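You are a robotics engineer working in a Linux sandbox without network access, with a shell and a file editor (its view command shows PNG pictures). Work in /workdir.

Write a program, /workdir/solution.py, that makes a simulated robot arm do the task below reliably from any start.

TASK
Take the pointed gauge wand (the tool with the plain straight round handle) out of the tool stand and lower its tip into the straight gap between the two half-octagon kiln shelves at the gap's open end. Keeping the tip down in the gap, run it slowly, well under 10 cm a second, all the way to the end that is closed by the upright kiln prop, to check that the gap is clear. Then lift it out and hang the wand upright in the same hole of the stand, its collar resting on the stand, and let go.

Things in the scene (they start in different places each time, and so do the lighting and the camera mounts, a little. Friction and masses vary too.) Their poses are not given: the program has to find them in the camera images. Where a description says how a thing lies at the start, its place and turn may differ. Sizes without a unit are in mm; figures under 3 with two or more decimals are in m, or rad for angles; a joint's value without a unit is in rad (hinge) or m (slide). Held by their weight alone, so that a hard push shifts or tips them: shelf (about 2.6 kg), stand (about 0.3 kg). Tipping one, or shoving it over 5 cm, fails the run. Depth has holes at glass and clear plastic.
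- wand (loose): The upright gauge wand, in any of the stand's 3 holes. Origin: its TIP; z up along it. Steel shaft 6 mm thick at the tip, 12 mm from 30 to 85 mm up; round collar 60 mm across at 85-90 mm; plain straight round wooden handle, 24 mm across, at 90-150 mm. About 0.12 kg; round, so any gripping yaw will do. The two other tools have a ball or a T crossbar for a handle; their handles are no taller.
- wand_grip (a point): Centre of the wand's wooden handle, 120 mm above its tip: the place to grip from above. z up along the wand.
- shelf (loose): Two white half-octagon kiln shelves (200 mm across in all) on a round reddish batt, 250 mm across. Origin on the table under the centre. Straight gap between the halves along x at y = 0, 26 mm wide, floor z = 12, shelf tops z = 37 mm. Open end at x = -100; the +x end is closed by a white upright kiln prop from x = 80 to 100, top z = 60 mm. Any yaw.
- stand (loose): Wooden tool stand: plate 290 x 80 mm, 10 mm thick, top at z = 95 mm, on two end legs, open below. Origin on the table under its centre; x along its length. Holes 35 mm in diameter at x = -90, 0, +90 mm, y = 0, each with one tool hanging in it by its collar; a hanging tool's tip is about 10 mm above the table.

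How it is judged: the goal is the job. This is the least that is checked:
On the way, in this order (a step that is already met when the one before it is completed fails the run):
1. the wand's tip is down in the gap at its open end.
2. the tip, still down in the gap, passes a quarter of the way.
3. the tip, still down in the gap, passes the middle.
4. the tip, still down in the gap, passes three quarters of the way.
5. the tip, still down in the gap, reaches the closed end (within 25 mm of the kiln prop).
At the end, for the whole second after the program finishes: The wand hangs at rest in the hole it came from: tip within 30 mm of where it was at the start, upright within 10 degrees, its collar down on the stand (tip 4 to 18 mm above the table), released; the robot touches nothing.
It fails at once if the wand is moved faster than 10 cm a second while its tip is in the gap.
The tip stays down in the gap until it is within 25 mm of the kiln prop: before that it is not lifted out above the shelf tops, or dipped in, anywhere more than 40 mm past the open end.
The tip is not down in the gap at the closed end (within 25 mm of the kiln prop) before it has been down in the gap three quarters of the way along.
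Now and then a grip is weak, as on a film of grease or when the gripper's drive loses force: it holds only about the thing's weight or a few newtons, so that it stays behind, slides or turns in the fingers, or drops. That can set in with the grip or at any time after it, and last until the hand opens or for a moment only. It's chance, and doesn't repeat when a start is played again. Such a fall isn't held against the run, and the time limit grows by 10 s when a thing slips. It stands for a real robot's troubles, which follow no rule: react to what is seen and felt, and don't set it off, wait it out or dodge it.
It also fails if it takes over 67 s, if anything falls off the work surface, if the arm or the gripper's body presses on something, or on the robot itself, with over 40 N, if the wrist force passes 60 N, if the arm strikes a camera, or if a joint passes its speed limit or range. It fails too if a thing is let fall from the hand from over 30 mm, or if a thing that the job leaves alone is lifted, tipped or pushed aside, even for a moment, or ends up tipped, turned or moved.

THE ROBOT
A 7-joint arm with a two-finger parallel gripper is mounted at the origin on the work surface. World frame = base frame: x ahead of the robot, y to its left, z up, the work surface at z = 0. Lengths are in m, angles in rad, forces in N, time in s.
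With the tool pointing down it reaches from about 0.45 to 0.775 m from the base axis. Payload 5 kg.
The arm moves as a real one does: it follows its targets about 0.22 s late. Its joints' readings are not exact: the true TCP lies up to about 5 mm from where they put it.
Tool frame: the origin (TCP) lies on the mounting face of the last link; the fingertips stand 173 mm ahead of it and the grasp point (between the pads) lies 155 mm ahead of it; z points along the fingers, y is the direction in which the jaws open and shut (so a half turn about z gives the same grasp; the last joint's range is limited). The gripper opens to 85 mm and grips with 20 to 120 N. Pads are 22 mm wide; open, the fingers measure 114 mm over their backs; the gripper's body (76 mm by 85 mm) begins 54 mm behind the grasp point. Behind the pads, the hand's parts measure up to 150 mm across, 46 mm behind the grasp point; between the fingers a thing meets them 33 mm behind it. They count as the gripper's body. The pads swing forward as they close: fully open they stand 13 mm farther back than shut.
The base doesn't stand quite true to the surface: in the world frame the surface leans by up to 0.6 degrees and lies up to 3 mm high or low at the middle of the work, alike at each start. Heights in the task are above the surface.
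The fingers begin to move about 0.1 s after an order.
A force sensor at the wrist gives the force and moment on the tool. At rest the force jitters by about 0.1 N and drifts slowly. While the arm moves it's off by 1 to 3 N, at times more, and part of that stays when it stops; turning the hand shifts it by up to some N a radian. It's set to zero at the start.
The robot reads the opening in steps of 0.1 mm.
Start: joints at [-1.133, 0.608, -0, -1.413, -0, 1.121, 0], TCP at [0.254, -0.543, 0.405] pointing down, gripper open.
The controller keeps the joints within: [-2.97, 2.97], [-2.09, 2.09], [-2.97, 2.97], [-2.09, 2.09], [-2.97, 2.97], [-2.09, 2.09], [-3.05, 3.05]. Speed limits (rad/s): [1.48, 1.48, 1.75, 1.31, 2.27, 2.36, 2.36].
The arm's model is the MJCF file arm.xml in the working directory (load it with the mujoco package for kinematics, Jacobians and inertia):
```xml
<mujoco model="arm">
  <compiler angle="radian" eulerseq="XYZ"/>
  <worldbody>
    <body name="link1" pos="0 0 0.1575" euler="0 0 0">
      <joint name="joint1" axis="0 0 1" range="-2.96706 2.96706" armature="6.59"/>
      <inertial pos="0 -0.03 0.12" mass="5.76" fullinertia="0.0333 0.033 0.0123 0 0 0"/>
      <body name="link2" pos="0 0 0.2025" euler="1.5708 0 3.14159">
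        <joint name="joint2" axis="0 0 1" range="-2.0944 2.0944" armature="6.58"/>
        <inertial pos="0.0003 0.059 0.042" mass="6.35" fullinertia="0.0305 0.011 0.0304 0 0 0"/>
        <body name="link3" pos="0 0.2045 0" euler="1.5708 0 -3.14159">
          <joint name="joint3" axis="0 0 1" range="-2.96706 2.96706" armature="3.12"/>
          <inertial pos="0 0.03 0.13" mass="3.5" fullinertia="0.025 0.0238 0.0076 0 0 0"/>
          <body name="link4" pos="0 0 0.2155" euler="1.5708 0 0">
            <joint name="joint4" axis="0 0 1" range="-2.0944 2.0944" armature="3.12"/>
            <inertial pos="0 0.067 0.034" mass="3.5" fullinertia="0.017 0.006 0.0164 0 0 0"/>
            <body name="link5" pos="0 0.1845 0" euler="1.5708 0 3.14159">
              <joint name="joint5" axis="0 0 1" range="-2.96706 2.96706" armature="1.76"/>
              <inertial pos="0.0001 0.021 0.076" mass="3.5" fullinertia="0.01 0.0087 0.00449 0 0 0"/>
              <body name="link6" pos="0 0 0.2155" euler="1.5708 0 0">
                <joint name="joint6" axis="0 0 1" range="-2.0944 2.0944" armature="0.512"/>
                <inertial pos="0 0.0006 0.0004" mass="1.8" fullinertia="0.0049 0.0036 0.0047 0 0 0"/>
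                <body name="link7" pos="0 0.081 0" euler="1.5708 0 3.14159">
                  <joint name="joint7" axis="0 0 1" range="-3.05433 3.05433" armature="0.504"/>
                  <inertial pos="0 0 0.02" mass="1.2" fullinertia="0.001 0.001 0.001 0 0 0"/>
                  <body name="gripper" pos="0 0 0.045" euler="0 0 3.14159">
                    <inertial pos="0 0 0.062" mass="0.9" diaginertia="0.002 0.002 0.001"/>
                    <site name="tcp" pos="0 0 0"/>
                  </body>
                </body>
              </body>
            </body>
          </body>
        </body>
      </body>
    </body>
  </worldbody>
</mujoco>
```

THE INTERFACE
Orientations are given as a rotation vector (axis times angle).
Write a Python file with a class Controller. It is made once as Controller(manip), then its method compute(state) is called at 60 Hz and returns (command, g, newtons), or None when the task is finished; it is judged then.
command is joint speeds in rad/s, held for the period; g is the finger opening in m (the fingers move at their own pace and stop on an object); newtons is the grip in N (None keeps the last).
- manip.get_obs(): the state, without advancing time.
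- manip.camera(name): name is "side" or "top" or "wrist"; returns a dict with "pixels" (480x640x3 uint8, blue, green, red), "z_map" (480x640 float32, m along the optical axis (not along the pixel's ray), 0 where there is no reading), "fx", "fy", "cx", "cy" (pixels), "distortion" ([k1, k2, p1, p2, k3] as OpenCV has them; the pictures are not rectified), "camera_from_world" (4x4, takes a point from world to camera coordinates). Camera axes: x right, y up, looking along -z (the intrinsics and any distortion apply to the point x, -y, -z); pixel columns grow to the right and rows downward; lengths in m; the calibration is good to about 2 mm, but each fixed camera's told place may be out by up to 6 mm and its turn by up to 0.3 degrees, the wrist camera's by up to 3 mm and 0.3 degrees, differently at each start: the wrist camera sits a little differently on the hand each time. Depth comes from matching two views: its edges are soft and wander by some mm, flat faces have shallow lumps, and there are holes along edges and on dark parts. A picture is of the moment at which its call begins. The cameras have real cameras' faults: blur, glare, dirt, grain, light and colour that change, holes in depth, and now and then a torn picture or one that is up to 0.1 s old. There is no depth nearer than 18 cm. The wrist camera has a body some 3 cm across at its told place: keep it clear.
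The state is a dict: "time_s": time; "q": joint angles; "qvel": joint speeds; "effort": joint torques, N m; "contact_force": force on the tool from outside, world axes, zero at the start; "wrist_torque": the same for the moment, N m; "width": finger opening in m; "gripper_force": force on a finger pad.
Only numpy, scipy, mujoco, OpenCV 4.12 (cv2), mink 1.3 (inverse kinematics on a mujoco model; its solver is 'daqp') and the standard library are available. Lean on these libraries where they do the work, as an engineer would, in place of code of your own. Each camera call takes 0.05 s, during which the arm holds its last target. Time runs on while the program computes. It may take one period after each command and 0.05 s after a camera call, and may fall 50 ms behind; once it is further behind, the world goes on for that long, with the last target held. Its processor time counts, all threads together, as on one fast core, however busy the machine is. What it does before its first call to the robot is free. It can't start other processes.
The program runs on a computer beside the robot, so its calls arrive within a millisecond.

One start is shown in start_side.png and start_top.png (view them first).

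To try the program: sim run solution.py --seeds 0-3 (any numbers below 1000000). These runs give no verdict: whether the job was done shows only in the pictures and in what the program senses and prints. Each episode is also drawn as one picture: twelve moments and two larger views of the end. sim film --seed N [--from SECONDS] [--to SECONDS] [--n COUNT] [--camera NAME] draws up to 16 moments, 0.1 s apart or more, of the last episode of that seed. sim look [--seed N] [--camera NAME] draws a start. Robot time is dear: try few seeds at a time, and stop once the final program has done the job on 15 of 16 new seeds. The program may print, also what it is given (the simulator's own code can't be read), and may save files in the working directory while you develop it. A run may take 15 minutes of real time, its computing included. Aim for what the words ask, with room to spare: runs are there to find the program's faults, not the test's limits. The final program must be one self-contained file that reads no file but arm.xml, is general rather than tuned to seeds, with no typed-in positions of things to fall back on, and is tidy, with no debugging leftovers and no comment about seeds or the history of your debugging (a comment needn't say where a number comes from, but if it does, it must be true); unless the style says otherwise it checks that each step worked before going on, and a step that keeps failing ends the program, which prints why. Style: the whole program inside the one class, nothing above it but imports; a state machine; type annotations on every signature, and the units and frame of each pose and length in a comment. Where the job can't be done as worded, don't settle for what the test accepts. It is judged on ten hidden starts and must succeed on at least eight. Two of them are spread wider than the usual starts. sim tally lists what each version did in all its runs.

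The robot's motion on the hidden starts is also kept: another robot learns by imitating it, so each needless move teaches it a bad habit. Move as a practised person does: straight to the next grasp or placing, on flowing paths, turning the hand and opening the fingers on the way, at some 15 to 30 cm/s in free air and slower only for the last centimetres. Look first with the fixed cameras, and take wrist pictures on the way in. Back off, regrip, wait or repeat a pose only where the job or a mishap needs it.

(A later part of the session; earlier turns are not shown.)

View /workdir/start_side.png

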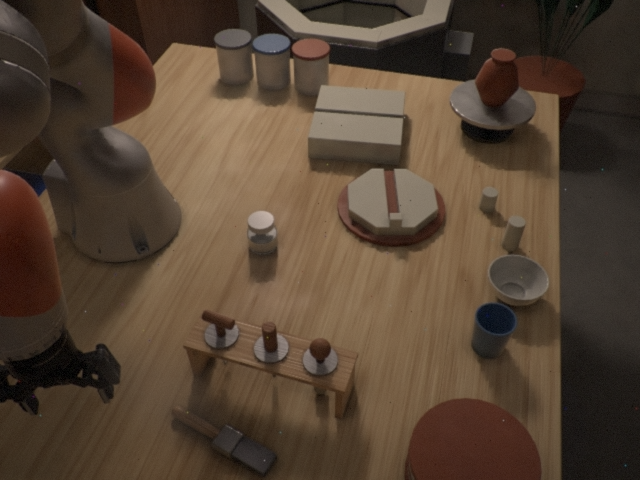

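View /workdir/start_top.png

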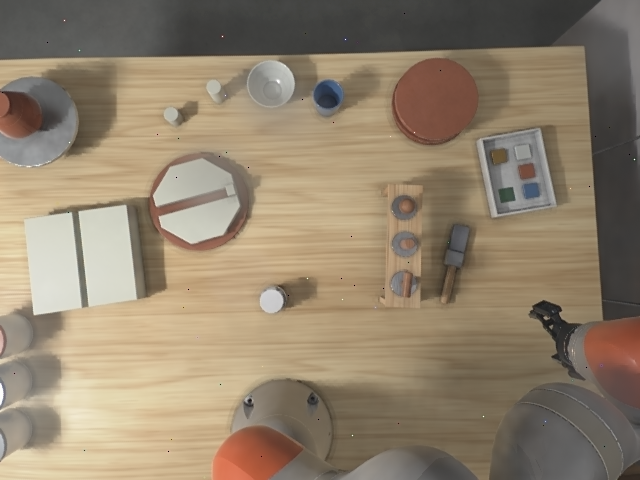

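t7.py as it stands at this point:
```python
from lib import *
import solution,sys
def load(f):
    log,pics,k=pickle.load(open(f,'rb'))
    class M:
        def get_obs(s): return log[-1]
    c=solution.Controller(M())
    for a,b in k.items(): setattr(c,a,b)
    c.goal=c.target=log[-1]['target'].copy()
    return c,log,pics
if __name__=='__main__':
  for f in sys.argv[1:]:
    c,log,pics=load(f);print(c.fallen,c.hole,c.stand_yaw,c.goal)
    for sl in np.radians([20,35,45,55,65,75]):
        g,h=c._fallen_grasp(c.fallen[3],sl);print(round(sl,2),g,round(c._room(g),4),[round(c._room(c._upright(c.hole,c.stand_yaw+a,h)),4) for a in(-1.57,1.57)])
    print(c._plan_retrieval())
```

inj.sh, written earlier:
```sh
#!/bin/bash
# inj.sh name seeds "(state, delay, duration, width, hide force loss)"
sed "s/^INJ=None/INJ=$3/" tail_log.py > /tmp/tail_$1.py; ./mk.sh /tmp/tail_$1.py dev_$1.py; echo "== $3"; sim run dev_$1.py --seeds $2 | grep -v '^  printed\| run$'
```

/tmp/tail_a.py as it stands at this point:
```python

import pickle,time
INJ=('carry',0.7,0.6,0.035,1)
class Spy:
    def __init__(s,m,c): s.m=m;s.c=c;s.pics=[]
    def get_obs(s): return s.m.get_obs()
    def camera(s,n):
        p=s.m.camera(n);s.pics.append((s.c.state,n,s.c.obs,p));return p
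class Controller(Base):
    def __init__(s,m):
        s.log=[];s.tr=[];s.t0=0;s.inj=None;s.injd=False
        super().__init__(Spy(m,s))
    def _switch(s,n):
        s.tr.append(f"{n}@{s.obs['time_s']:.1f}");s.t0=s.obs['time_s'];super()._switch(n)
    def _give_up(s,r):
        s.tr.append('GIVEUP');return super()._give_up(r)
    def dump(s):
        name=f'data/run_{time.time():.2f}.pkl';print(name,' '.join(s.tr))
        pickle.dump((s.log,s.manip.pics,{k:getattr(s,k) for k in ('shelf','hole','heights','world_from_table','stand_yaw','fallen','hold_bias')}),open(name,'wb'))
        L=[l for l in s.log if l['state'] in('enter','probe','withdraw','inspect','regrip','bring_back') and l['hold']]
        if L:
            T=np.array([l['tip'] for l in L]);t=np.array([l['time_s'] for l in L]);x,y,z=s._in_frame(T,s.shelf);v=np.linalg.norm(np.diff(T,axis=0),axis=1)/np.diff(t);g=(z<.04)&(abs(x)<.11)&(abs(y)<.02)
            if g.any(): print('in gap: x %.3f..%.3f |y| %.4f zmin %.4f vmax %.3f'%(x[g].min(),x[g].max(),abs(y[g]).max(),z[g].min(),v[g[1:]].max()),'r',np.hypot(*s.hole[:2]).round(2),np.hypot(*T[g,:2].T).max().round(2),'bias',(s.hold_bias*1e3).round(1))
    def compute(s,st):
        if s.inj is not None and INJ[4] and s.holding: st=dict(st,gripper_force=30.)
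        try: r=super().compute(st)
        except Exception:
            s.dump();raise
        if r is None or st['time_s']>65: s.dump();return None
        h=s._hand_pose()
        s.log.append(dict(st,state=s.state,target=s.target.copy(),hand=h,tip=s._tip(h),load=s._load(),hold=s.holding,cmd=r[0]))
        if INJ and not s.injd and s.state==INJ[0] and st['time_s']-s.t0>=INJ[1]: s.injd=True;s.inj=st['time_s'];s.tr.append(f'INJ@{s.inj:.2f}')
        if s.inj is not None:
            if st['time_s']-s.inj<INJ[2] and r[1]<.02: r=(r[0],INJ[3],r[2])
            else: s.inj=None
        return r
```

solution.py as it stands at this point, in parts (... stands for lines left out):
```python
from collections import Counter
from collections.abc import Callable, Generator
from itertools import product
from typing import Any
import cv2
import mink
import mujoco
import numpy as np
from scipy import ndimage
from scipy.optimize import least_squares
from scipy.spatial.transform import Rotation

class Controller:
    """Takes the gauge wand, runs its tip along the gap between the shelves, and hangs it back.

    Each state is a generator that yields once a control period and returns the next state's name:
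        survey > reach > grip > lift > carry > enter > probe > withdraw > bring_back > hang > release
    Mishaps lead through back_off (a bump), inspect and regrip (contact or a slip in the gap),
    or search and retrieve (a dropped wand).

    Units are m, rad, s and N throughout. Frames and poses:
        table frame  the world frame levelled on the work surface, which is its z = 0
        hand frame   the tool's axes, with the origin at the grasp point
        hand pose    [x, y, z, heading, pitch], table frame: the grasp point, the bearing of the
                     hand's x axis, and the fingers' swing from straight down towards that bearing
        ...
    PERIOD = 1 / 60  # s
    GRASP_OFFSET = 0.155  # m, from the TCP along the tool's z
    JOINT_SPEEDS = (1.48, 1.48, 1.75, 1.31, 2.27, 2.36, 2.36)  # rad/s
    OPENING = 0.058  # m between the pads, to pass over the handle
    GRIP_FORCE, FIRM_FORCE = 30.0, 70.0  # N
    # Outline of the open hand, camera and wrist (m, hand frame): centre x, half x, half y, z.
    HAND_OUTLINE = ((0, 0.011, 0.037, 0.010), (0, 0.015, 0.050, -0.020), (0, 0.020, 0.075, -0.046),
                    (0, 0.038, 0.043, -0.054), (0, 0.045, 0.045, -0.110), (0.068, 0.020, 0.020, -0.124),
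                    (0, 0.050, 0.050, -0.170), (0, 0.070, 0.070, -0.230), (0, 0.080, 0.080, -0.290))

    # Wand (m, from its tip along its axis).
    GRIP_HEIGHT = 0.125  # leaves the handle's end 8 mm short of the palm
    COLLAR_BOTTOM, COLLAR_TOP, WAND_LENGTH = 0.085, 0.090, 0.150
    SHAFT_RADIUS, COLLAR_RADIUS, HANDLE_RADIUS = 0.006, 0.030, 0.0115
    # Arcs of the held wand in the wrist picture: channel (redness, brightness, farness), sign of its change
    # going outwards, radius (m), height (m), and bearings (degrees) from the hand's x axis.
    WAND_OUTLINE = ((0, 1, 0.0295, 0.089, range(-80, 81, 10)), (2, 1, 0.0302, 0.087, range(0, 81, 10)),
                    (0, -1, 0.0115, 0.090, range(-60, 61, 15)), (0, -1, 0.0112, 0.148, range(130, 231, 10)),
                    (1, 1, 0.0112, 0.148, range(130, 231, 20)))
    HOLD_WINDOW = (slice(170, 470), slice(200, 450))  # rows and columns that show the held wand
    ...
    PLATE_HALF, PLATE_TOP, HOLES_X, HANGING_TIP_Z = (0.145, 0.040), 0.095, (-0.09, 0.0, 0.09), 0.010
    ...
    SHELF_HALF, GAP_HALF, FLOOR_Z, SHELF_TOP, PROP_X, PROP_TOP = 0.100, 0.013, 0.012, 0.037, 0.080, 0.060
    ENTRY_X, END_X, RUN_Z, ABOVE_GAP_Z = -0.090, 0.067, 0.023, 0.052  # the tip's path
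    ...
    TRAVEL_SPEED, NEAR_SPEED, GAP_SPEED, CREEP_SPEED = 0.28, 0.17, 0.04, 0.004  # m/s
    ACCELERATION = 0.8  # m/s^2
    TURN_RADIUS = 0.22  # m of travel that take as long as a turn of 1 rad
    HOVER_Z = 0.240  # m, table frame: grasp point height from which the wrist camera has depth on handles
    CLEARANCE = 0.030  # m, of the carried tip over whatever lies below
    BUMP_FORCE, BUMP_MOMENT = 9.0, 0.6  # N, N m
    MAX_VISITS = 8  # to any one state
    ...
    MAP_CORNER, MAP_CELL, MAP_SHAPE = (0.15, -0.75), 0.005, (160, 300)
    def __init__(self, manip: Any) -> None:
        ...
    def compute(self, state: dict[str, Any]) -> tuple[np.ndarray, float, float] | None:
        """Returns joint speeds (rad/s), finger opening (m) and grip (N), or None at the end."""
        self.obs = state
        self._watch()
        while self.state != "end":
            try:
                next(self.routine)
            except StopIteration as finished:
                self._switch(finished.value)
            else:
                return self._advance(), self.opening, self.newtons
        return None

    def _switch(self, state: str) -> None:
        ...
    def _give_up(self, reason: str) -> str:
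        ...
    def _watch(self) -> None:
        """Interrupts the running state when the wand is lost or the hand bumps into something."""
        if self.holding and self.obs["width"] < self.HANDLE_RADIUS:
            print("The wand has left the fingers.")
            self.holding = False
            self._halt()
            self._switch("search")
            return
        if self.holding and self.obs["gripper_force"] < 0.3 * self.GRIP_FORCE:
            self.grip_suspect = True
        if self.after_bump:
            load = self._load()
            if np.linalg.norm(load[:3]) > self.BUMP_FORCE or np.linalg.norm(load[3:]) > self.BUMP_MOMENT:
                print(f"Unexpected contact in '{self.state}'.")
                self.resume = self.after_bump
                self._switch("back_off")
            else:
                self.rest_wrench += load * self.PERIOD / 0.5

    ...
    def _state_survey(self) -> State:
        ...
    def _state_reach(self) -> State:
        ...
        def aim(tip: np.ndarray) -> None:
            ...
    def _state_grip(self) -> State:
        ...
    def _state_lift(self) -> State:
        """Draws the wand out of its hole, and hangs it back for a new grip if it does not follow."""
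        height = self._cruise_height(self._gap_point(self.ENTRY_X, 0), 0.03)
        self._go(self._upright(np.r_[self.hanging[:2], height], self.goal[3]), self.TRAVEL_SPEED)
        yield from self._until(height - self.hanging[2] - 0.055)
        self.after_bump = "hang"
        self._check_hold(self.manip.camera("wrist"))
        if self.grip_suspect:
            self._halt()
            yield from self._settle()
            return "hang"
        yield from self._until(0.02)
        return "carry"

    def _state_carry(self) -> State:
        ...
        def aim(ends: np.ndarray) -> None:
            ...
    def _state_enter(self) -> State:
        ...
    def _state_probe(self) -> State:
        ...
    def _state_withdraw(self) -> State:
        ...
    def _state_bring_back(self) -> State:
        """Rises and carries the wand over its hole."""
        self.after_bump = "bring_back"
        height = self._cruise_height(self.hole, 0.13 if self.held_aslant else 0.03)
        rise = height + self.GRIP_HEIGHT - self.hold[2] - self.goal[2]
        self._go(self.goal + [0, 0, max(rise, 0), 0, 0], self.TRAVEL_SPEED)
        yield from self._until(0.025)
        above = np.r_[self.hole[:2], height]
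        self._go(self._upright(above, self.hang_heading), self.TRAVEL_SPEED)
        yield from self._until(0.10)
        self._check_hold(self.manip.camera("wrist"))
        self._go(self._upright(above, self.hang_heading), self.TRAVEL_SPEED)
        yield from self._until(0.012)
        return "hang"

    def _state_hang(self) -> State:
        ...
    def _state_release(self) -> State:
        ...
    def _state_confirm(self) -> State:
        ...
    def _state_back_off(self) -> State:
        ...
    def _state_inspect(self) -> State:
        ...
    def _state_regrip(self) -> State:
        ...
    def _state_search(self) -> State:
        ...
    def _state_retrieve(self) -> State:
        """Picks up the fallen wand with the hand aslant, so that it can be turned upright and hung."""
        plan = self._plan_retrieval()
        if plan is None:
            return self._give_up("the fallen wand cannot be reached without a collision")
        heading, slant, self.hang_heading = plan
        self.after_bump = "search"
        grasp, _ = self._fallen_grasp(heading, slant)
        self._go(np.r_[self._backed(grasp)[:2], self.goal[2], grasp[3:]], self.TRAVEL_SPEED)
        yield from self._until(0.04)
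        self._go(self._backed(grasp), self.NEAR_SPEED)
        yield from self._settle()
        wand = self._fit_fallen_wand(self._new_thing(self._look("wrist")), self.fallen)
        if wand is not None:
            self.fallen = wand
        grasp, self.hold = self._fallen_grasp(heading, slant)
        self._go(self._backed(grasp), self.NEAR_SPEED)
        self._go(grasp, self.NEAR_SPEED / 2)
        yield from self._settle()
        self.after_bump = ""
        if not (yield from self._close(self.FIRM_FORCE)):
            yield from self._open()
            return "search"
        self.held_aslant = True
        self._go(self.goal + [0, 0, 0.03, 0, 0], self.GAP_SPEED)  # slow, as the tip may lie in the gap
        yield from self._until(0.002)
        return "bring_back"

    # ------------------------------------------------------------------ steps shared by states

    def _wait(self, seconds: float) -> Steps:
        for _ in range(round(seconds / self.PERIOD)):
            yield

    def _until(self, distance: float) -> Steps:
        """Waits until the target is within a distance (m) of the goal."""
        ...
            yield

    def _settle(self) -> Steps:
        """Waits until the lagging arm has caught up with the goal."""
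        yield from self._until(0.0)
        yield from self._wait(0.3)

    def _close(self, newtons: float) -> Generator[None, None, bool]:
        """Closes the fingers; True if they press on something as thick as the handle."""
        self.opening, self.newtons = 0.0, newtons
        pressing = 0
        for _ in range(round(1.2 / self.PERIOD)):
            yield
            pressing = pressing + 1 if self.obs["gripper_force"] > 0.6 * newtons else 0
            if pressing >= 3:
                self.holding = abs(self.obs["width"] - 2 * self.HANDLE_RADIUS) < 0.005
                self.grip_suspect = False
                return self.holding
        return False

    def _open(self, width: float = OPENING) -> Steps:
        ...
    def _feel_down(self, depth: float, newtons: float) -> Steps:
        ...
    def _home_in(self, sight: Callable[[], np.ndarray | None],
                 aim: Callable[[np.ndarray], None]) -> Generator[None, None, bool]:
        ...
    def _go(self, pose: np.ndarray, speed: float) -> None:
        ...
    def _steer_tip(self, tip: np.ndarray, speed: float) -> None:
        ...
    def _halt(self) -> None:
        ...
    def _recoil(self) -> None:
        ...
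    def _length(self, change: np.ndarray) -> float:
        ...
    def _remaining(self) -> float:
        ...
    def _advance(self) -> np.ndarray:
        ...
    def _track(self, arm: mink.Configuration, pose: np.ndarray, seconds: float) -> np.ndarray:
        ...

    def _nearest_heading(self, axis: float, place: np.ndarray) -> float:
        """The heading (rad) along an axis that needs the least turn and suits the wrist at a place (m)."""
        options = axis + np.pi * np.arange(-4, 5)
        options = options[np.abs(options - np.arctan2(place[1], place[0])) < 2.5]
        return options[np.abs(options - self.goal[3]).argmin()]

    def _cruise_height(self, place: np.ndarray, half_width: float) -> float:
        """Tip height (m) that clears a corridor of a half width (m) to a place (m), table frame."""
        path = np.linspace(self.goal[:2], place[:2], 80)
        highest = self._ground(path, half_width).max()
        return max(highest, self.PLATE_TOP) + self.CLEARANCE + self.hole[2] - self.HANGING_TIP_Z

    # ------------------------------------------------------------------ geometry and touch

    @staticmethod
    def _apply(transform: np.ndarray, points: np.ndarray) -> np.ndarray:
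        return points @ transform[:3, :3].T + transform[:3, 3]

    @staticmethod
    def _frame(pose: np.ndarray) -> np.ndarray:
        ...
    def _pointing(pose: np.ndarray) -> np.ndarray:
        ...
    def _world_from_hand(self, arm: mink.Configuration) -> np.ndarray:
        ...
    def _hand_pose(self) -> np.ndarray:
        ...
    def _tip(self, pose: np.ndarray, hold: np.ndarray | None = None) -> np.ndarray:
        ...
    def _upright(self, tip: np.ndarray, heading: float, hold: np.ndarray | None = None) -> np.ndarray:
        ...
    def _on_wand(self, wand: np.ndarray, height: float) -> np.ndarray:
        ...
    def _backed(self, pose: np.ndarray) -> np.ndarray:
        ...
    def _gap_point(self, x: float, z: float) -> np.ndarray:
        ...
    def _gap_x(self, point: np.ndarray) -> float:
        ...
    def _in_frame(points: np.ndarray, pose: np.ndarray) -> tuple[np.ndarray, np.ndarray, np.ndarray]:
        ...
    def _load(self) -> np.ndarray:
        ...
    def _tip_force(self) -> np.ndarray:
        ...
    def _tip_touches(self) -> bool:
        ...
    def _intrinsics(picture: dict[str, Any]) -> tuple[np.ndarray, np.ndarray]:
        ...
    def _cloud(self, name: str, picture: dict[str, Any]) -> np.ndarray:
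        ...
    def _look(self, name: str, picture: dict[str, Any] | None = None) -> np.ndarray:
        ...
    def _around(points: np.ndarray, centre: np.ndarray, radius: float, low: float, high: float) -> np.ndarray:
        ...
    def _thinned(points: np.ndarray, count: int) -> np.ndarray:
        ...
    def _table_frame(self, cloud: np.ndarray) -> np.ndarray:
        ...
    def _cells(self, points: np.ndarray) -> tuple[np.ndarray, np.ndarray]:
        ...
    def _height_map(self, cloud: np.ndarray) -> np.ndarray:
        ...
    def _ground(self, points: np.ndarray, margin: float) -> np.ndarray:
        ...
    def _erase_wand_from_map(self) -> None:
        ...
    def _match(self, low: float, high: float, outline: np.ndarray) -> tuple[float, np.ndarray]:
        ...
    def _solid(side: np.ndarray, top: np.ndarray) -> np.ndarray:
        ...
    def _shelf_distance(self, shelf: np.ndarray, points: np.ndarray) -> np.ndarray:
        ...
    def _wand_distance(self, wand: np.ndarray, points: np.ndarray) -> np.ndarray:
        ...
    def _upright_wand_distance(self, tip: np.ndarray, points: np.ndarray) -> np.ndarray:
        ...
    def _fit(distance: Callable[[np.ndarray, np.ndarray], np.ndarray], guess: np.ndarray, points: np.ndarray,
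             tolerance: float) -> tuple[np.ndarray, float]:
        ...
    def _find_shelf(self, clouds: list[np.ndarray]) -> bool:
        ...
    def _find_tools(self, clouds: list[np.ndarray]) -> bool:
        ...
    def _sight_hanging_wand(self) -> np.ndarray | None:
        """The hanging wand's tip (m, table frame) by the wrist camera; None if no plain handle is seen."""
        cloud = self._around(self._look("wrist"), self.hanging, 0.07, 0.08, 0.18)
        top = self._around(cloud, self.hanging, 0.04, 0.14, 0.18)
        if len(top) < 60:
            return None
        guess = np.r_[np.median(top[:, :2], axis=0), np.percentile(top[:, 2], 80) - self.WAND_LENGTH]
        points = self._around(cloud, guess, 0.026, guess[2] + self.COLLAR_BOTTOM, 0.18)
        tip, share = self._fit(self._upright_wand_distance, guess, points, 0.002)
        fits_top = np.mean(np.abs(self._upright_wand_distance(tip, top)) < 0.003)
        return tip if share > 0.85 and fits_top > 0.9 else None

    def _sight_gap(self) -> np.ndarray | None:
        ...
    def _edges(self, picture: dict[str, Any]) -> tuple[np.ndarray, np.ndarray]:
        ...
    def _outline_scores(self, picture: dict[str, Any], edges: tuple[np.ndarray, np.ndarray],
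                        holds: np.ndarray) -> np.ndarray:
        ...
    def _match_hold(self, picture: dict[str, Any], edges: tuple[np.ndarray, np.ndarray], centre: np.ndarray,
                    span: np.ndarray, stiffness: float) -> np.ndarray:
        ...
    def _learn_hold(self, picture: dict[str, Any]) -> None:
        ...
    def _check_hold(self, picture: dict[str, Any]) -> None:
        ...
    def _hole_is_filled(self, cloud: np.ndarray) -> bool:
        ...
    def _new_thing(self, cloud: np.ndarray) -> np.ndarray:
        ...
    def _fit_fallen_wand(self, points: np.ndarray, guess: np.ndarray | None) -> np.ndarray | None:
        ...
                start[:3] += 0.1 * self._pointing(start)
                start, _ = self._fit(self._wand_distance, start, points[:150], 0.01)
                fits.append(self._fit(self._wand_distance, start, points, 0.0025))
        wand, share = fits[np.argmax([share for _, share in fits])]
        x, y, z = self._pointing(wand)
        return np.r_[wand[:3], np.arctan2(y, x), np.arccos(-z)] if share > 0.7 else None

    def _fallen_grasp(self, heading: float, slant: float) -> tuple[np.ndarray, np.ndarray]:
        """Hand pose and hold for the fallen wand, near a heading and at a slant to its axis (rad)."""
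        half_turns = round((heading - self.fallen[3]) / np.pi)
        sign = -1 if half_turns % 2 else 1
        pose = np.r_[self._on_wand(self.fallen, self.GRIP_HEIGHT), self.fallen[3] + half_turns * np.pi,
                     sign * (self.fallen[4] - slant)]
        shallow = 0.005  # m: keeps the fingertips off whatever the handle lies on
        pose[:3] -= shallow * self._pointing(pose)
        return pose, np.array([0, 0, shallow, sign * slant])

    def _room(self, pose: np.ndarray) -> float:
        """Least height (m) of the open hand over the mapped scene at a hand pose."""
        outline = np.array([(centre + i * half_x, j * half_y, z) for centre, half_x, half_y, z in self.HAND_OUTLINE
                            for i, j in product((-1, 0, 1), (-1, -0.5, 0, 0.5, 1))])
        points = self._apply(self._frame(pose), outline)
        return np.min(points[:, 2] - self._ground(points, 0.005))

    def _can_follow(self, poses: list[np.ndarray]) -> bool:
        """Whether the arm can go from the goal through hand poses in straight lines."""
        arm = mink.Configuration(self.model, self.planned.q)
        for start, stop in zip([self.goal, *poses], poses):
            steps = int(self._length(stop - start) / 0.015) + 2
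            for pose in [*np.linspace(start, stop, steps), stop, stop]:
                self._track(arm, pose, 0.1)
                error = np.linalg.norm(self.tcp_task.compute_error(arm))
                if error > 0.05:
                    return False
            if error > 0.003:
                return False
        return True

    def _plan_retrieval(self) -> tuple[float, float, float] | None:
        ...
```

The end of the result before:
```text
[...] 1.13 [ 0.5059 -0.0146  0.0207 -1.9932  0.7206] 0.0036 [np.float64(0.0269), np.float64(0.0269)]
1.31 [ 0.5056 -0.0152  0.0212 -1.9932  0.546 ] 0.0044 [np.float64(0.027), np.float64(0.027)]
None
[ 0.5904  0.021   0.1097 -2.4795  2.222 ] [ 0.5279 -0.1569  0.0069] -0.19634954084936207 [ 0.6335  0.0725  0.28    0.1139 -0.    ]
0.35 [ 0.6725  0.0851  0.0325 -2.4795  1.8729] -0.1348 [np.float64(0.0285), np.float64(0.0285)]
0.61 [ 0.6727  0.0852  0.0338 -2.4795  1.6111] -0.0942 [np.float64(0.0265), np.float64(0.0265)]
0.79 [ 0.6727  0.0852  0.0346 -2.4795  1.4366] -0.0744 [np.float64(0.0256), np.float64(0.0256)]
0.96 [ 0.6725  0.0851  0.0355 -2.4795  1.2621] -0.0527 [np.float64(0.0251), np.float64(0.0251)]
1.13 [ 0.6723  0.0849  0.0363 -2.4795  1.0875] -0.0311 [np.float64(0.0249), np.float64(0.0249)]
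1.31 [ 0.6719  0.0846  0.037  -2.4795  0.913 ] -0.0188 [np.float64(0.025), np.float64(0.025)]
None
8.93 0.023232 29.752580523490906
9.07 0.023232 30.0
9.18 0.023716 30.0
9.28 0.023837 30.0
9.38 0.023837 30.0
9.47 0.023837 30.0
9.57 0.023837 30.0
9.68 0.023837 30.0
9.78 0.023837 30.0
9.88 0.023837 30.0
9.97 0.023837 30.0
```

```bash
cd /workdir; cat > t8.py <<'E'
from t7 import *
import mink
c,log,pics=load('data/run_1799221605.94.pkl')
for sl in (55,65,75):
  for hh in (-1.57,1.57):
    g,h=c._fallen_grasp(c.fallen[3],np.radians(sl));hang=c._upright(c.hole,c.stand_yaw+hh,h);ab=hang+[0,0,.18,0,0]
    poses=[np.r_[c._backed(g)[:2],c.goal[2],g[3:]],c._backed(g),g,np.r_[g[:2],ab[2],g[3:]],ab,hang];arm=mink.Configuration(c.model,c.planned.q);print(sl,hh)
    for a,b in zip([c.goal,*poses],poses):
        E=[]
        for p in [*np.linspace(a,b,int(c._length(b-a)/.015)+2),b,b]:
            c._track(arm,p,.1);E.append(np.linalg.norm(c.tcp_task.compute_error(arm)))
        print('  ',round(max(E),4),round(E[-1],4),arm.q.round(2))
E
python t8.py
```

```text
55 -1.57
   0.0027 0.0 [ 0.38  0.86 -0.   -1.15 -0.58  1.81  2.43]
   0.0002 0.0 [ 0.38  1.15  0.   -1.16 -0.56  1.56  2.59]
   0.0004 0.0 [ 0.3   1.17 -0.   -1.33 -0.63  1.37  2.66]
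   0.0003 0.0 [ 0.29  0.7  -0.   -1.35 -0.63  1.74  2.39]
   0.0319 0.0046 [-1.24  0.94  0.56 -1.1   0.16  1.97  0.75]
   0.0074 0.0 [-0.96  1.12 -0.   -1.13  0.4   1.8   0.38]
55 1.57
   0.0027 0.0 [ 0.38  0.86 -0.   -1.15 -0.58  1.81  2.43]
   0.0002 0.0 [ 0.38  1.15  0.   -1.16 -0.56  1.56  2.59]
   0.0004 0.0 [ 0.3   1.17 -0.   -1.33 -0.63  1.37  2.66]
   0.0003 0.0 [ 0.29  0.7  -0.   -1.35 -0.63  1.74  2.39]
   0.0704 0.0653 [-0.3   0.26 -0.   -2.03 -1.25  0.89 -1.12]
   0.0815 0.0753 [-0.29  0.75 -0.   -2.05 -1.69  0.86 -0.45]
65 -1.57
   0.0021 0.0 [ 0.33  0.75 -0.   -1.27 -0.49  1.65  2.41]
   0.0002 0.0 [ 0.33  1.01 -0.   -1.32 -0.5   1.38  2.56]
   0.0004 0.0 [ 0.25  1.07 -0.   -1.44 -0.57  1.19  2.62]
   0.0003 0.0 [ 0.25  0.62 -0.   -1.4  -0.53  1.62  2.35]
   0.0553 0.0363 [-1.41  1.14  0.96 -1.09  0.02  2.    0.99]
   0.0336 0.0 [-0.98  1.24 -0.   -1.    0.45  1.97  0.39]
65 1.57
   0.0021 0.0 [ 0.33  0.75 -0.   -1.27 -0.49  1.65  2.41]
   0.0002 0.0 [ 0.33  1.01 -0.   -1.32 -0.5   1.38  2.56]
   0.0004 0.0 [ 0.25  1.07 -0.   -1.44 -0.57  1.19  2.62]
   0.0003 0.0 [ 0.25  0.62 -0.   -1.4  -0.53  1.62  2.35]
   0.092 0.0871 [-0.23  0.36 -0.01 -2.04 -1.46  1.02 -0.87]
   0.0922 0.0752 [-0.22  0.88 -0.   -2.05 -1.78  1.07 -0.25]
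75 -1.57
   0.0015 0.0 [ 0.26  0.64 -0.   -1.38 -0.4   1.5   2.36]
   0.0002 0.0 [ 0.27  0.88 -0.   -1.46 -0.43  1.21  2.49]
   0.0004 0.0 [ 0.2   0.98 -0.   -1.55 -0.5   1.02  2.55]
   0.0003 0.0 [ 0.19  0.54 -0.   -1.45 -0.43  1.5   2.29]
   0.0769 0.0627 [-1.47  1.31  1.16 -1.1  -0.    2.02  1.16]
   0.0613 0.0038 [-1.21  1.41  0.53 -0.89  0.17  2.05  0.67]
75 1.57
   0.0015 0.0 [ 0.26  0.64 -0.   -1.38 -0.4   1.5   2.36]
   0.0002 0.0 [ 0.27  0.88 -0.   -1.46 -0.43  1.21  2.49]
   0.0004 0.0 [ 0.2   0.98 -0.   -1.55 -0.5   1.02  2.55]
   0.0003 0.0 [ 0.19  0.54 -0.   -1.45 -0.43  1.5   2.29]
   0.1058 0.101 [-0.17  0.5  -0.01 -2.04 -1.62  1.18 -0.66]
   0.1 0.0642 [-0.18  1.   -0.   -2.05 -1.83  1.28 -0.1 ]
```

```bash
cd /workdir; python - <<'E'
s=open('solution.py').read()
def rep(a,b):
    global s
    assert s.count(a)==1,(s.count(a),a); s=s.replace(a,b)
def between(a,b,new):
    global s
    i=s.index(a);j=s.index(b,i);s=s[:i]+new+s[j:]
between('    def _cruise_height','    # ------------------------------------------------------------------ geometry','''    def _cruise_height(self, start: np.ndarray, stop: np.ndarray, hold: np.ndarray) -> float:
        """Hand height (m, table frame) at which the tip clears the scene on a level move between two hand poses."""
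        tips = np.array([self._tip(pose * [1, 1, 0, 1, 1], hold) for pose in np.linspace(start, stop, 30)])
        ground = np.maximum(self._ground(tips, 0.03), self.PLATE_TOP) + self.hole[2] - self.HANGING_TIP_Z
        return np.max(ground + self.CLEARANCE - tips[:, 2])

''')
between('        height = self._cruise_height(self._gap_point','        self.after_bump = "hang"','''        entry = self._upright(self._gap_point(self.ENTRY_X, 0), self.goal[3])
        rise = self._cruise_height(self.goal, entry, self.hold) - self.goal[2]
        self._go(self.goal + [0, 0, rise, 0, 0], self.TRAVEL_SPEED)
        yield from self._until(rise - 0.055)
''')
between('        height = self._cruise_height(self.hole','        self._go(self._upright(above','''        seated = self._upright(self.hole, self.hang_heading)
        level = self._cruise_height(self.goal, seated, self.hold)
        self._go(np.r_[self.goal[:2], level, self.goal[3:]], self.TRAVEL_SPEED)
        yield from self._until(0.025)
        above = self.hole + [0, 0, level - seated[2]]
''')
between('    def _can_follow','XXXEND' if 0 else '        return None\n' ,'@@@')
i=s.index('@@@');s=s[:i]+'''    def _follow(self, joints: np.ndarray, poses: list[np.ndarray]) -> np.ndarray | None:
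        """Joint angles (rad) after going through hand poses in straight lines; None if the arm cannot."""
        arm = mink.Configuration(self.model, joints)
        for start, stop in zip(poses, poses[1:]):
            for pose in [*np.linspace(start, stop, int(self._length(stop - start) / 0.02) + 2), stop, stop]:
                self._track(arm, pose, 0.15)
                error = np.linalg.norm(self.tcp_task.compute_error(arm))
                if error > 0.015:
                    return None
            if error > 0.001:
                return None
        return arm.q

    def _plan_retrieval(self) -> tuple[float, float, float] | None:
        """Grasp heading, slant to the wand and hanging heading (rad) with room for the hand, within reach."""
        grasps = []
        for half_turns, slant in product(range(-2, 3), np.radians([0, 20, 35, 45, 55, 65, 75])):
            heading = self.fallen[3] + half_turns * np.pi
            grasp, _ = self._fallen_grasp(heading, slant)
            room = min(self._room(grasp), self._room((grasp + self._backed(grasp)) / 2))
            if abs(heading - np.arctan2(grasp[1], grasp[0])) < 3.3 and abs(grasp[4]) < 1.1 and room > -0.002:
                shaft_hidden = half_turns % 2  # the fingers then stand between it and the wrist camera
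                cost = slant ** 2 + grasp[4] ** 2 + 0.1 * abs(heading - self.goal[3]) + 0.5 * shaft_hidden
                grasps.append((cost - 80 * min(room, 0.012), heading, slant))
        # With the hand leaning across the line to the base, the wrist stays mid-range.
        sideways = np.arctan2(self.hole[1], self.hole[0]) + np.array([-np.pi / 2, np.pi / 2])
        for _, heading, slant in sorted(grasps):
            grasp, hold = self._fallen_grasp(heading, slant)
            backed = self._backed(grasp)
            joints = self._follow(self.planned.q, [self.goal, np.r_[backed[:2], self.goal[2], grasp[3:]], backed, grasp])
            if joints is None:
                continue
            for offset, side in product((0, -0.35, 0.35, -0.7, 0.7), sideways[np.argsort(np.abs(sideways - heading))]):
                seated = self._upright(self.hole, side + offset, hold)
                level = self._cruise_height(grasp, seated, hold)
                path = [grasp, np.r_[grasp[:2], level, grasp[3:]], np.r_[seated[:2], level, seated[3:]], seated]
                if self._room(seated) > 0.008 and self._follow(joints, path) is not None:
                    return heading, slant, side + offset
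        return None
'''
open('solution.py','w').write(s)
E
time python t7.py data/run_1799221605.94.pkl | tail -1
cat > t9.py <<'E'
from t7 import *
import time
rng=np.random.default_rng(0)
for f in ['data/run_1799221605.94.pkl','data/run_1799221611.28.pkl','data/run_1799221499.20.pkl']:
  c,log,pics=load(f);import mink;res=[]
  while len(res)<20:
    p=np.array([rng.uniform(.42,.7),rng.uniform(-.25,.15),0]);pit=rng.choice([1.26,1.86]);w=np.r_[p[:2],.029,rng.uniform(-3.14,3.14),pit];w[:3]+=.0875*c._pointing(w)
    if c._ground(np.array([c._on_wand(w,h) for h in(0,.05,.09,.15)]),.03).max()>.01: continue
    c.fallen=w;g=np.r_[p[:2],.28,0,0];c.planned.update(c._follow(c.planned.q,[c.goal,g]));c.goal=g;t=time.time();r=c._plan_retrieval();res.append(r is not None)
    if r is None or time.time()-t>1: print(w,r,round(time.time()-t,1))
  print(np.mean(res))
E
python t9.py
```

```text
(np.float64(-1.9932053797513314), np.float64(0.9599310885968813), np.float64(-2.3140322214717863))
[ 0.4214 -0.0959  0.054  -2.9622  1.86  ] None 0.1
[ 0.4301 -0.0218  0.054   2.7258  1.86  ] None 0.1
[ 0.5218 -0.0614  0.054   2.4509  1.86  ] None 0.1
[ 0.6177 -0.1556  0.054  -2.4775  1.86  ] None 0.0
[0.4598 0.0786 0.054  2.7133 1.86  ] None 0.0
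[ 0.6054 -0.176   0.054   2.9681  1.86  ] None 0.0
[ 0.5424 -0.0192  0.054  -2.9619  1.86  ] None 0.1
[ 0.6347 -0.1531  0.054   2.1435  1.86  ] None 0.0
0.6
[0.5205 0.1791 0.054  0.4484 1.86  ] None 0.1
[0.4407 0.1167 0.0022 1.3612 1.26  ] None 0.1
[ 0.7732 -0.2319  0.054  -0.3009  1.86  ] None 0.0
[ 0.5363 -0.2781  0.0022 -0.4152  1.26  ] None 0.0
[ 0.6035 -0.2525  0.054  -2.9653  1.86  ] None 0.0
[0.4232 0.0398 0.054  2.251  1.86  ] None 0.0
[ 0.5852 -0.2602  0.054  -2.3586  1.86  ] None 0.1
[0.4696 0.1089 0.054  1.6265 1.86  ] None 0.0
[0.3976 0.0751 0.054  2.1429 1.86  ] None 0.0
0.55
[ 0.5162 -0.1313  0.054   0.2885  1.86  ] None 0.0
[0.4772 0.0525 0.0022 0.9956 1.26  ] None 0.1
[ 0.4996 -0.2067  0.054   3.1174  1.86  ] None 0.0
[ 0.5205 -0.0797  0.054  -2.9693  1.86  ] None 0.0
0.8

real	0m0.729s
user	0m1.227s
sys	0m0.095s
```

```bash
cd /workdir; sed -i 's/\[0, 20, 35, 45, 55, 65, 75\]/[0, 20, 35, 45, 55, 65, 75, 90]/' solution.py; python t9.py
```

```text
[ 0.4214 -0.0959  0.054  -2.9622  1.86  ] None 0.2
[ 0.4301 -0.0218  0.054   2.7258  1.86  ] None 0.1
[ 0.5218 -0.0614  0.054   2.4509  1.86  ] None 0.2
[ 0.6177 -0.1556  0.054  -2.4775  1.86  ] None 0.0
[0.4598 0.0786 0.054  2.7133 1.86  ] None 0.0
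[ 0.6054 -0.176   0.054   2.9681  1.86  ] None 0.0
[ 0.5424 -0.0192  0.054  -2.9619  1.86  ] None 0.1
[ 0.6347 -0.1531  0.054   2.1435  1.86  ] None 0.0
0.6
[0.5205 0.1791 0.054  0.4484 1.86  ] None 0.1
[ 0.5363 -0.2781  0.0022 -0.4152  1.26  ] None 0.0
[ 0.6035 -0.2525  0.054  -2.9653  1.86  ] None 0.0
[0.4232 0.0398 0.054  2.251  1.86  ] None 0.0
[0.3976 0.0751 0.054  2.1429 1.86  ] None 0.0
0.75
[ 0.5162 -0.1313  0.054   0.2885  1.86  ] None 0.1
[ 0.4996 -0.2067  0.054   3.1174  1.86  ] None 0.2
[ 0.5205 -0.0797  0.054  -2.9693  1.86  ] None 0.0
0.85
```

```bash
cd /workdir; cat > ed.py <<'E'
class Ed:
    def __enter__(s): s.s=open('solution.py').read(); return s
    def __exit__(s,e,*a):
        if e is None: open('solution.py','w').write(s.s)
    def rep(s,a,b):
        assert s.s.count(a)==1,(s.s.count(a),a); s.s=s.s.replace(a,b)
    def between(s,a,b,new):
        i=s.s.index(a);j=s.s.index(b,i);s.s=s.s[:i]+new+s.s[j:]
E
python - <<'E'
from ed import Ed
with Ed() as e:
  e.rep("[0, 20, 35, 45, 55, 65, 75, 90]","[0, 20, 35, 45, 55, 65, 75]")
  e.rep('self.obs["width"] < self.HANDLE_RADIUS:','self.obs["width"] < self.SHAFT_RADIUS:')
  e.rep('def _close(self, newtons: float) ->','def _close(self, newtons: float, radius: float = HANDLE_RADIUS) ->')
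  e.rep('press on something as thick as the handle.','press on something of the given radius (m).')
  e.rep('abs(self.obs["width"] - 2 * self.HANDLE_RADIUS) < 0.005','abs(self.obs["width"] - 2 * radius) < 0.005')
  e.rep("or search and retrieve (a dropped wand)","or search, shift and retrieve (a dropped wand)")
  e.between('        plan = self._plan_retrieval()','        if not (yield from self._close(self.FIRM','''        plan = self._plan_retrieval(self.fallen)
        if plan is None:
            return "shift"
        heading, slant, self.hang_heading = plan
        yield from self._hover_over(self._fallen_grasp(self.fallen, heading, slant)[0])
        grasp, self.hold = self._fallen_grasp(self.fallen, heading, slant)
        yield from self._move_in(grasp)
''')
  e.rep('''    # ------------------------------------------------------------------ steps shared by states
''','''    def _state_shift(self) -> State:
        """Lifts a wand that lies awkwardly by its shaft, and lays it where it can be retrieved."""
        heading = self._nearest_heading(self.fallen[3], self.fallen)
        grasp = self._shaft_grasp(self.fallen, heading)
        resting = self._plan_resting_place(heading - self.fallen[3])
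        if resting is None or self._room(grasp) < -0.004:
            return self._give_up("the fallen wand cannot be reached without a collision")
        place = self._shaft_grasp(resting, resting[3] + heading - self.fallen[3])
        yield from self._hover_over(grasp)
        yield from self._move_in(self._shaft_grasp(self.fallen, heading))
        if (yield from self._close(self.FIRM_FORCE, self.SHAFT_RADIUS)):
            self._go(self.goal + [0, 0, 0.03, 0, 0], self.GAP_SPEED)  # slow, as the tip may lie in the gap
            yield from self._until(0.002)
            level = self._ground(np.linspace(grasp, place, 30), 0.11).max() + 0.09
            for pose in (np.r_[grasp[:2], level, grasp[3:]], np.r_[place[:2], level, place[3:]]):
                self._go(pose, self.TRAVEL_SPEED)
                yield from self._until(0.015)
            self._go(place + [0, 0, 0.008, 0, 0], self.NEAR_SPEED / 2)
            yield from self._settle()
            self.rest_wrench += self._load()
            yield from self._feel_down(0.018, 2.0)
        yield from self._open()
        return "search"

    # ------------------------------------------------------------------ steps shared by states

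    def _hover_over(self, grasp: np.ndarray) -> Steps:
        """Lines the hand up behind a hand pose at the fallen wand, and measures the wand from there."""
        self.after_bump = "search"
        backed = self._backed(grasp)
        self._go(np.r_[backed[:2], self.goal[2], grasp[3:]], self.TRAVEL_SPEED)
        yield from self._until(0.04)
        self._go(backed, self.NEAR_SPEED)
        yield from self._settle()
        wand = self._fit_fallen_wand(self._new_thing(self._look("wrist")), self.fallen)
        if wand is not None and self._pointing(wand) @ self._pointing(self.fallen) > 0.9:
            self.fallen = wand

    def _move_in(self, grasp: np.ndarray) -> Steps:
        """Brings the open fingers around the fallen wand, to a hand pose."""
        self._go(self._backed(grasp), self.NEAR_SPEED)
        self._go(grasp, self.NEAR_SPEED / 2)
        yield from self._settle()
        self.after_bump = ""
''')
  e.between('    def _fallen_grasp','    def _room','''    def _fallen_grasp(self, wand: np.ndarray, heading: float, slant: float) -> tuple[np.ndarray, np.ndarray]:
        """Hand pose and hold on the handle at a wand pose, near a heading and at a slant to its axis (rad)."""
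        half_turns = round((heading - wand[3]) / np.pi)
        sign = -1 if half_turns % 2 else 1
        pose = np.r_[self._on_wand(wand, self.GRIP_HEIGHT), wand[3] + half_turns * np.pi, sign * (wand[4] - slant)]
        pose[:3] -= self.SHALLOW * self._pointing(pose)
        return pose, np.array([0, 0, self.SHALLOW, sign * slant])

    def _shaft_grasp(self, wand: np.ndarray, heading: float) -> np.ndarray:
        """Hand pose that takes the shaft from straight above at a wand pose, near a heading (rad)."""
        half_turns = round((heading - wand[3]) / np.pi)
        return np.r_[self._on_wand(wand, 0.058) + [0, 0, self.SHALLOW], wand[3] + half_turns * np.pi, 0]

''')
  e.rep("    COLLAR_BOTTOM, COLLAR_TOP,","    SHALLOW = 0.006  # across a lying wand: keeps the fingertips off whatever it lies on\n    COLLAR_BOTTOM, COLLAR_TOP,")
  e.rep("def _plan_retrieval(self) ->","def _plan_retrieval(self, wand: np.ndarray) ->")
  e.rep("Grasp heading, slant to the wand and hanging heading (rad) with room for the hand, within reach.","Grasp heading, slant and hanging heading (rad) for a wand pose, with room for the hand and in reach.")
  e.rep("            heading = self.fallen[3] + half_turns * np.pi\n            grasp, _ = self._fallen_grasp(heading, slant)","            heading = wand[3] + half_turns * np.pi\n            grasp, _ = self._fallen_grasp(wand, heading, slant)")
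  e.rep("grasp, hold = self._fallen_grasp(heading, slant)","grasp, hold = self._fallen_grasp(wand, heading, slant)")
  e.s+='''
    def _plan_resting_place(self, twist: float) -> np.ndarray | None:
        """The nearest wand pose on bare table from which the fallen wand could be retrieved.

        The twist (rad) is the hand's heading less the wand's while it is carried there.
        """
        bearings, radii = (grid.ravel() for grid in np.mgrid[-1.0:0.6:0.07, 0.48:0.72:0.04])
        spots = np.c_[radii * np.cos(bearings), radii * np.sin(bearings)]
        bare = self._ground(spots, 0.09) < 0.015
        pitch = self.fallen[4]
        ends = np.array([-self.COLLAR_TOP, self.WAND_LENGTH - self.COLLAR_TOP]) * np.cos(pitch)  # m above the collar
        collar_z = max(self.COLLAR_RADIUS * np.sin(pitch), self.HANDLE_RADIUS - ends.min())
        options = []
        for spot, bearing, turn in ((s, b, t) for s, b in zip(spots[bare], bearings[bare]) for t in (-1.2, -0.5, 0.5, 1.2)):
            heading = bearing + turn + 2 * np.pi * np.round((-turn - twist) / (2 * np.pi))
            wand = np.r_[spot, collar_z + self.hole[2] - self.HANGING_TIP_Z, heading, pitch]
            wand[:3] += self.COLLAR_TOP * self._pointing(wand)
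            options.append((np.linalg.norm(spot - self.fallen[:2]) + 0.05 * abs(heading - self.fallen[3]), *wand))
        for _, *wand in sorted(options)[:30]:
            if self._plan_retrieval(np.array(wand)) is not None:
                return np.array(wand)
        return None
'''
E
sed -i 's/c._plan_retrieval();res/c._plan_retrieval(w);r=c._plan_resting_place(c._nearest_heading(w[3],w)-w[3]) if r is None else r;res/' t9.py; python t9.py
./inj.sh a 10-11 "('carry',0.7,0.6,0.035,1)" > /tmp/a.txt 2>&1 &
./inj.sh b 12 "('probe',1.5,99,0.0247,1)" > /tmp/b.txt 2>&1 &
./inj.sh c 13 "('lift',0,99,0.0247,1)" > /tmp/c.txt 2>&1 &
wait; cat /tmp/[abc].txt
```

```text
1.0
1.0
1.0
== ('carry',0.7,0.6,0.035,1)
seed 10: ran (41.01 s, 0.79 s of it while the program computed)
  peaks (forces smoothed over 0.04 s; joint_speed as a share of its limit): {'wrist_N': 13.23, 'joint_speed': 0.75}
    The wand has left the fingers.
    Unexpected contact in 'bring_back'.
    The gap is clear. The wand hangs in its hole.
    data/run_1799221849.36.pkl survey@0.0 reach@0.0 grip@2.6 lift@3.0 carry@3.7 INJ@4.38 search@5.3 retrieve@7.3 bring_back@13.6 back_off@15.5 bring_back@16.7 hang@17.9 release@20.8 reach@21.6 grip@23.9 lift@24.3 carry@25.0 enter@27.5 probe@29.0 withdraw@33.2 bring_back@33.9 hang@36.9 release@38.3 confirm@38.5 end@39.6
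    in gap: x -0.090..0.067 |y| 0.0001 zmin 0.0229 vmax 0.041 r 0.49 0.69 bias [-1.5  0.   3.4  0. ]
seed 11: stopped at 53.58 s: the program stopped with an error, or used up its computing time (53.58 s, 0.78 s of it while the program computed)
  peaks (forces smoothed over 0.04 s; joint_speed as a share of its limit): {'wrist_N': 8.26, 'joint_speed': 0.74}
    Traceback (most recent call last):
      File "/workdir/dev_a.py", line 1118, in compute
        if r is None or st['time_s']>65: s.dump();return None
                                         ~~~~~~^^
      File "/workdir/dev_a.py", line 1108, in dump
        pickle.dump((s.log,s.manip.pics,{k:getattr(s,k) for k in ('shelf','hole','heights','world_from_table','stand_yaw','fallen','hold_bias')}),open(name,'wb'))
        ~~~~~~~~~~~^^^^^^^^^^^^^^^^^^^^^^^^^^^^^^^^^^^^^^^^^^^^^^^^^^^^^^^^^^^^^^^^^^^^^^^^^^^^^^^^^^^^^^^^^^^^^^^^^^^^^^^^^^^^^^^^^^^^^^^^^^^^^^^^^^^^^^^^^^^^^^^
    OSError: [Errno 27] File too large
    The wand has left the fingers.
    Unexpected contact in 'bring_back'.
    The gap is clear. The wand hangs in its hole.
    data/run_1799221877.56.pkl survey@0.0 reach@0.0 grip@3.3 lift@3.7 carry@4.4 INJ@5.08 enter@5.7 search@6.0 retrieve@8.0 shift@8.0 search@19.8 retrieve@22.6 bring_back@27.7 back_off@29.9 bring_back@31.1 hang@32.2 release@36.6 reach@37.4 grip@40.2 lift@40.6 carry@41.3 enter@42.7 probe@44.2 withdraw@48.4 bring_back@49.1 hang@50.5 release@52.2 confirm@52.4 end@53.5
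seed 10 drawn, picture: /workdir/pics/film_28_10.png
seed 11 drawn, picture: /workdir/pics/film_28_11.png
== ('probe',1.5,99,0.0247,1)
seed 12: ran (28.39 s, 0.94 s of it while the program computed)
  peaks (forces smoothed over 0.04 s; joint_speed as a share of its limit): {'wrist_N': 12.34, 'joint_speed': 0.42}
    The wand has slipped: it is 11 mm low, turned -0 degrees.
    The wand has slipped: it is 7 mm low, turned -0 degrees.
    The wand has slipped: it is 19 mm low, turned -0 degrees.
    Stopped in 'shift': the fallen wand cannot be reached without a collision.
    data/run_1799221831.24.pkl survey@0.0 reach@0.0 grip@2.5 lift@2.9 carry@3.6 enter@6.1 probe@7.5 INJ@9.03 inspect@9.5 regrip@9.8 probe@12.6 inspect@12.6 regrip@12.9 search@23.3 retrieve@26.9 shift@26.9 GIVEUP end@26.9
    in gap: x -0.090..-0.018 |y| 0.0007 zmin -0.0240 vmax 0.677 r 0.51 0.66 bias [0.  0.  1.5 0. ]
seed 12 drawn, picture: /workdir/pics/film_27_12.png
== ('lift',0,99,0.0247,1)
seed 13: ran (22.75 s, 0.23 s of it while the program computed)
  peaks (forces smoothed over 0.04 s; joint_speed as a share of its limit): {'wrist_N': 11.66, 'joint_speed': 0.33}
    The wand has slipped: it is 16 mm low, turned -0 degrees.
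    The wand has slipped: it is 32 mm low, turned 3 degrees.
    The gap is clear. The wand hangs in its hole.
    data/run_1799221816.49.pkl survey@0.0 reach@0.0 grip@3.2 lift@3.6 INJ@3.61 hang@4.4 release@5.1 reach@5.6 grip@7.2 lift@7.6 carry@8.3 enter@10.2 probe@11.7 withdraw@15.9 bring_back@16.6 hang@18.5 release@20.1 confirm@20.2 end@21.3
    in gap: x -0.090..0.067 |y| 0.0001 zmin 0.0229 vmax 0.041 r 0.62 0.69 bias [-1.5  0.   1.1  0. ]
seed 13 drawn, picture: /workdir/pics/film_29_13.png
```

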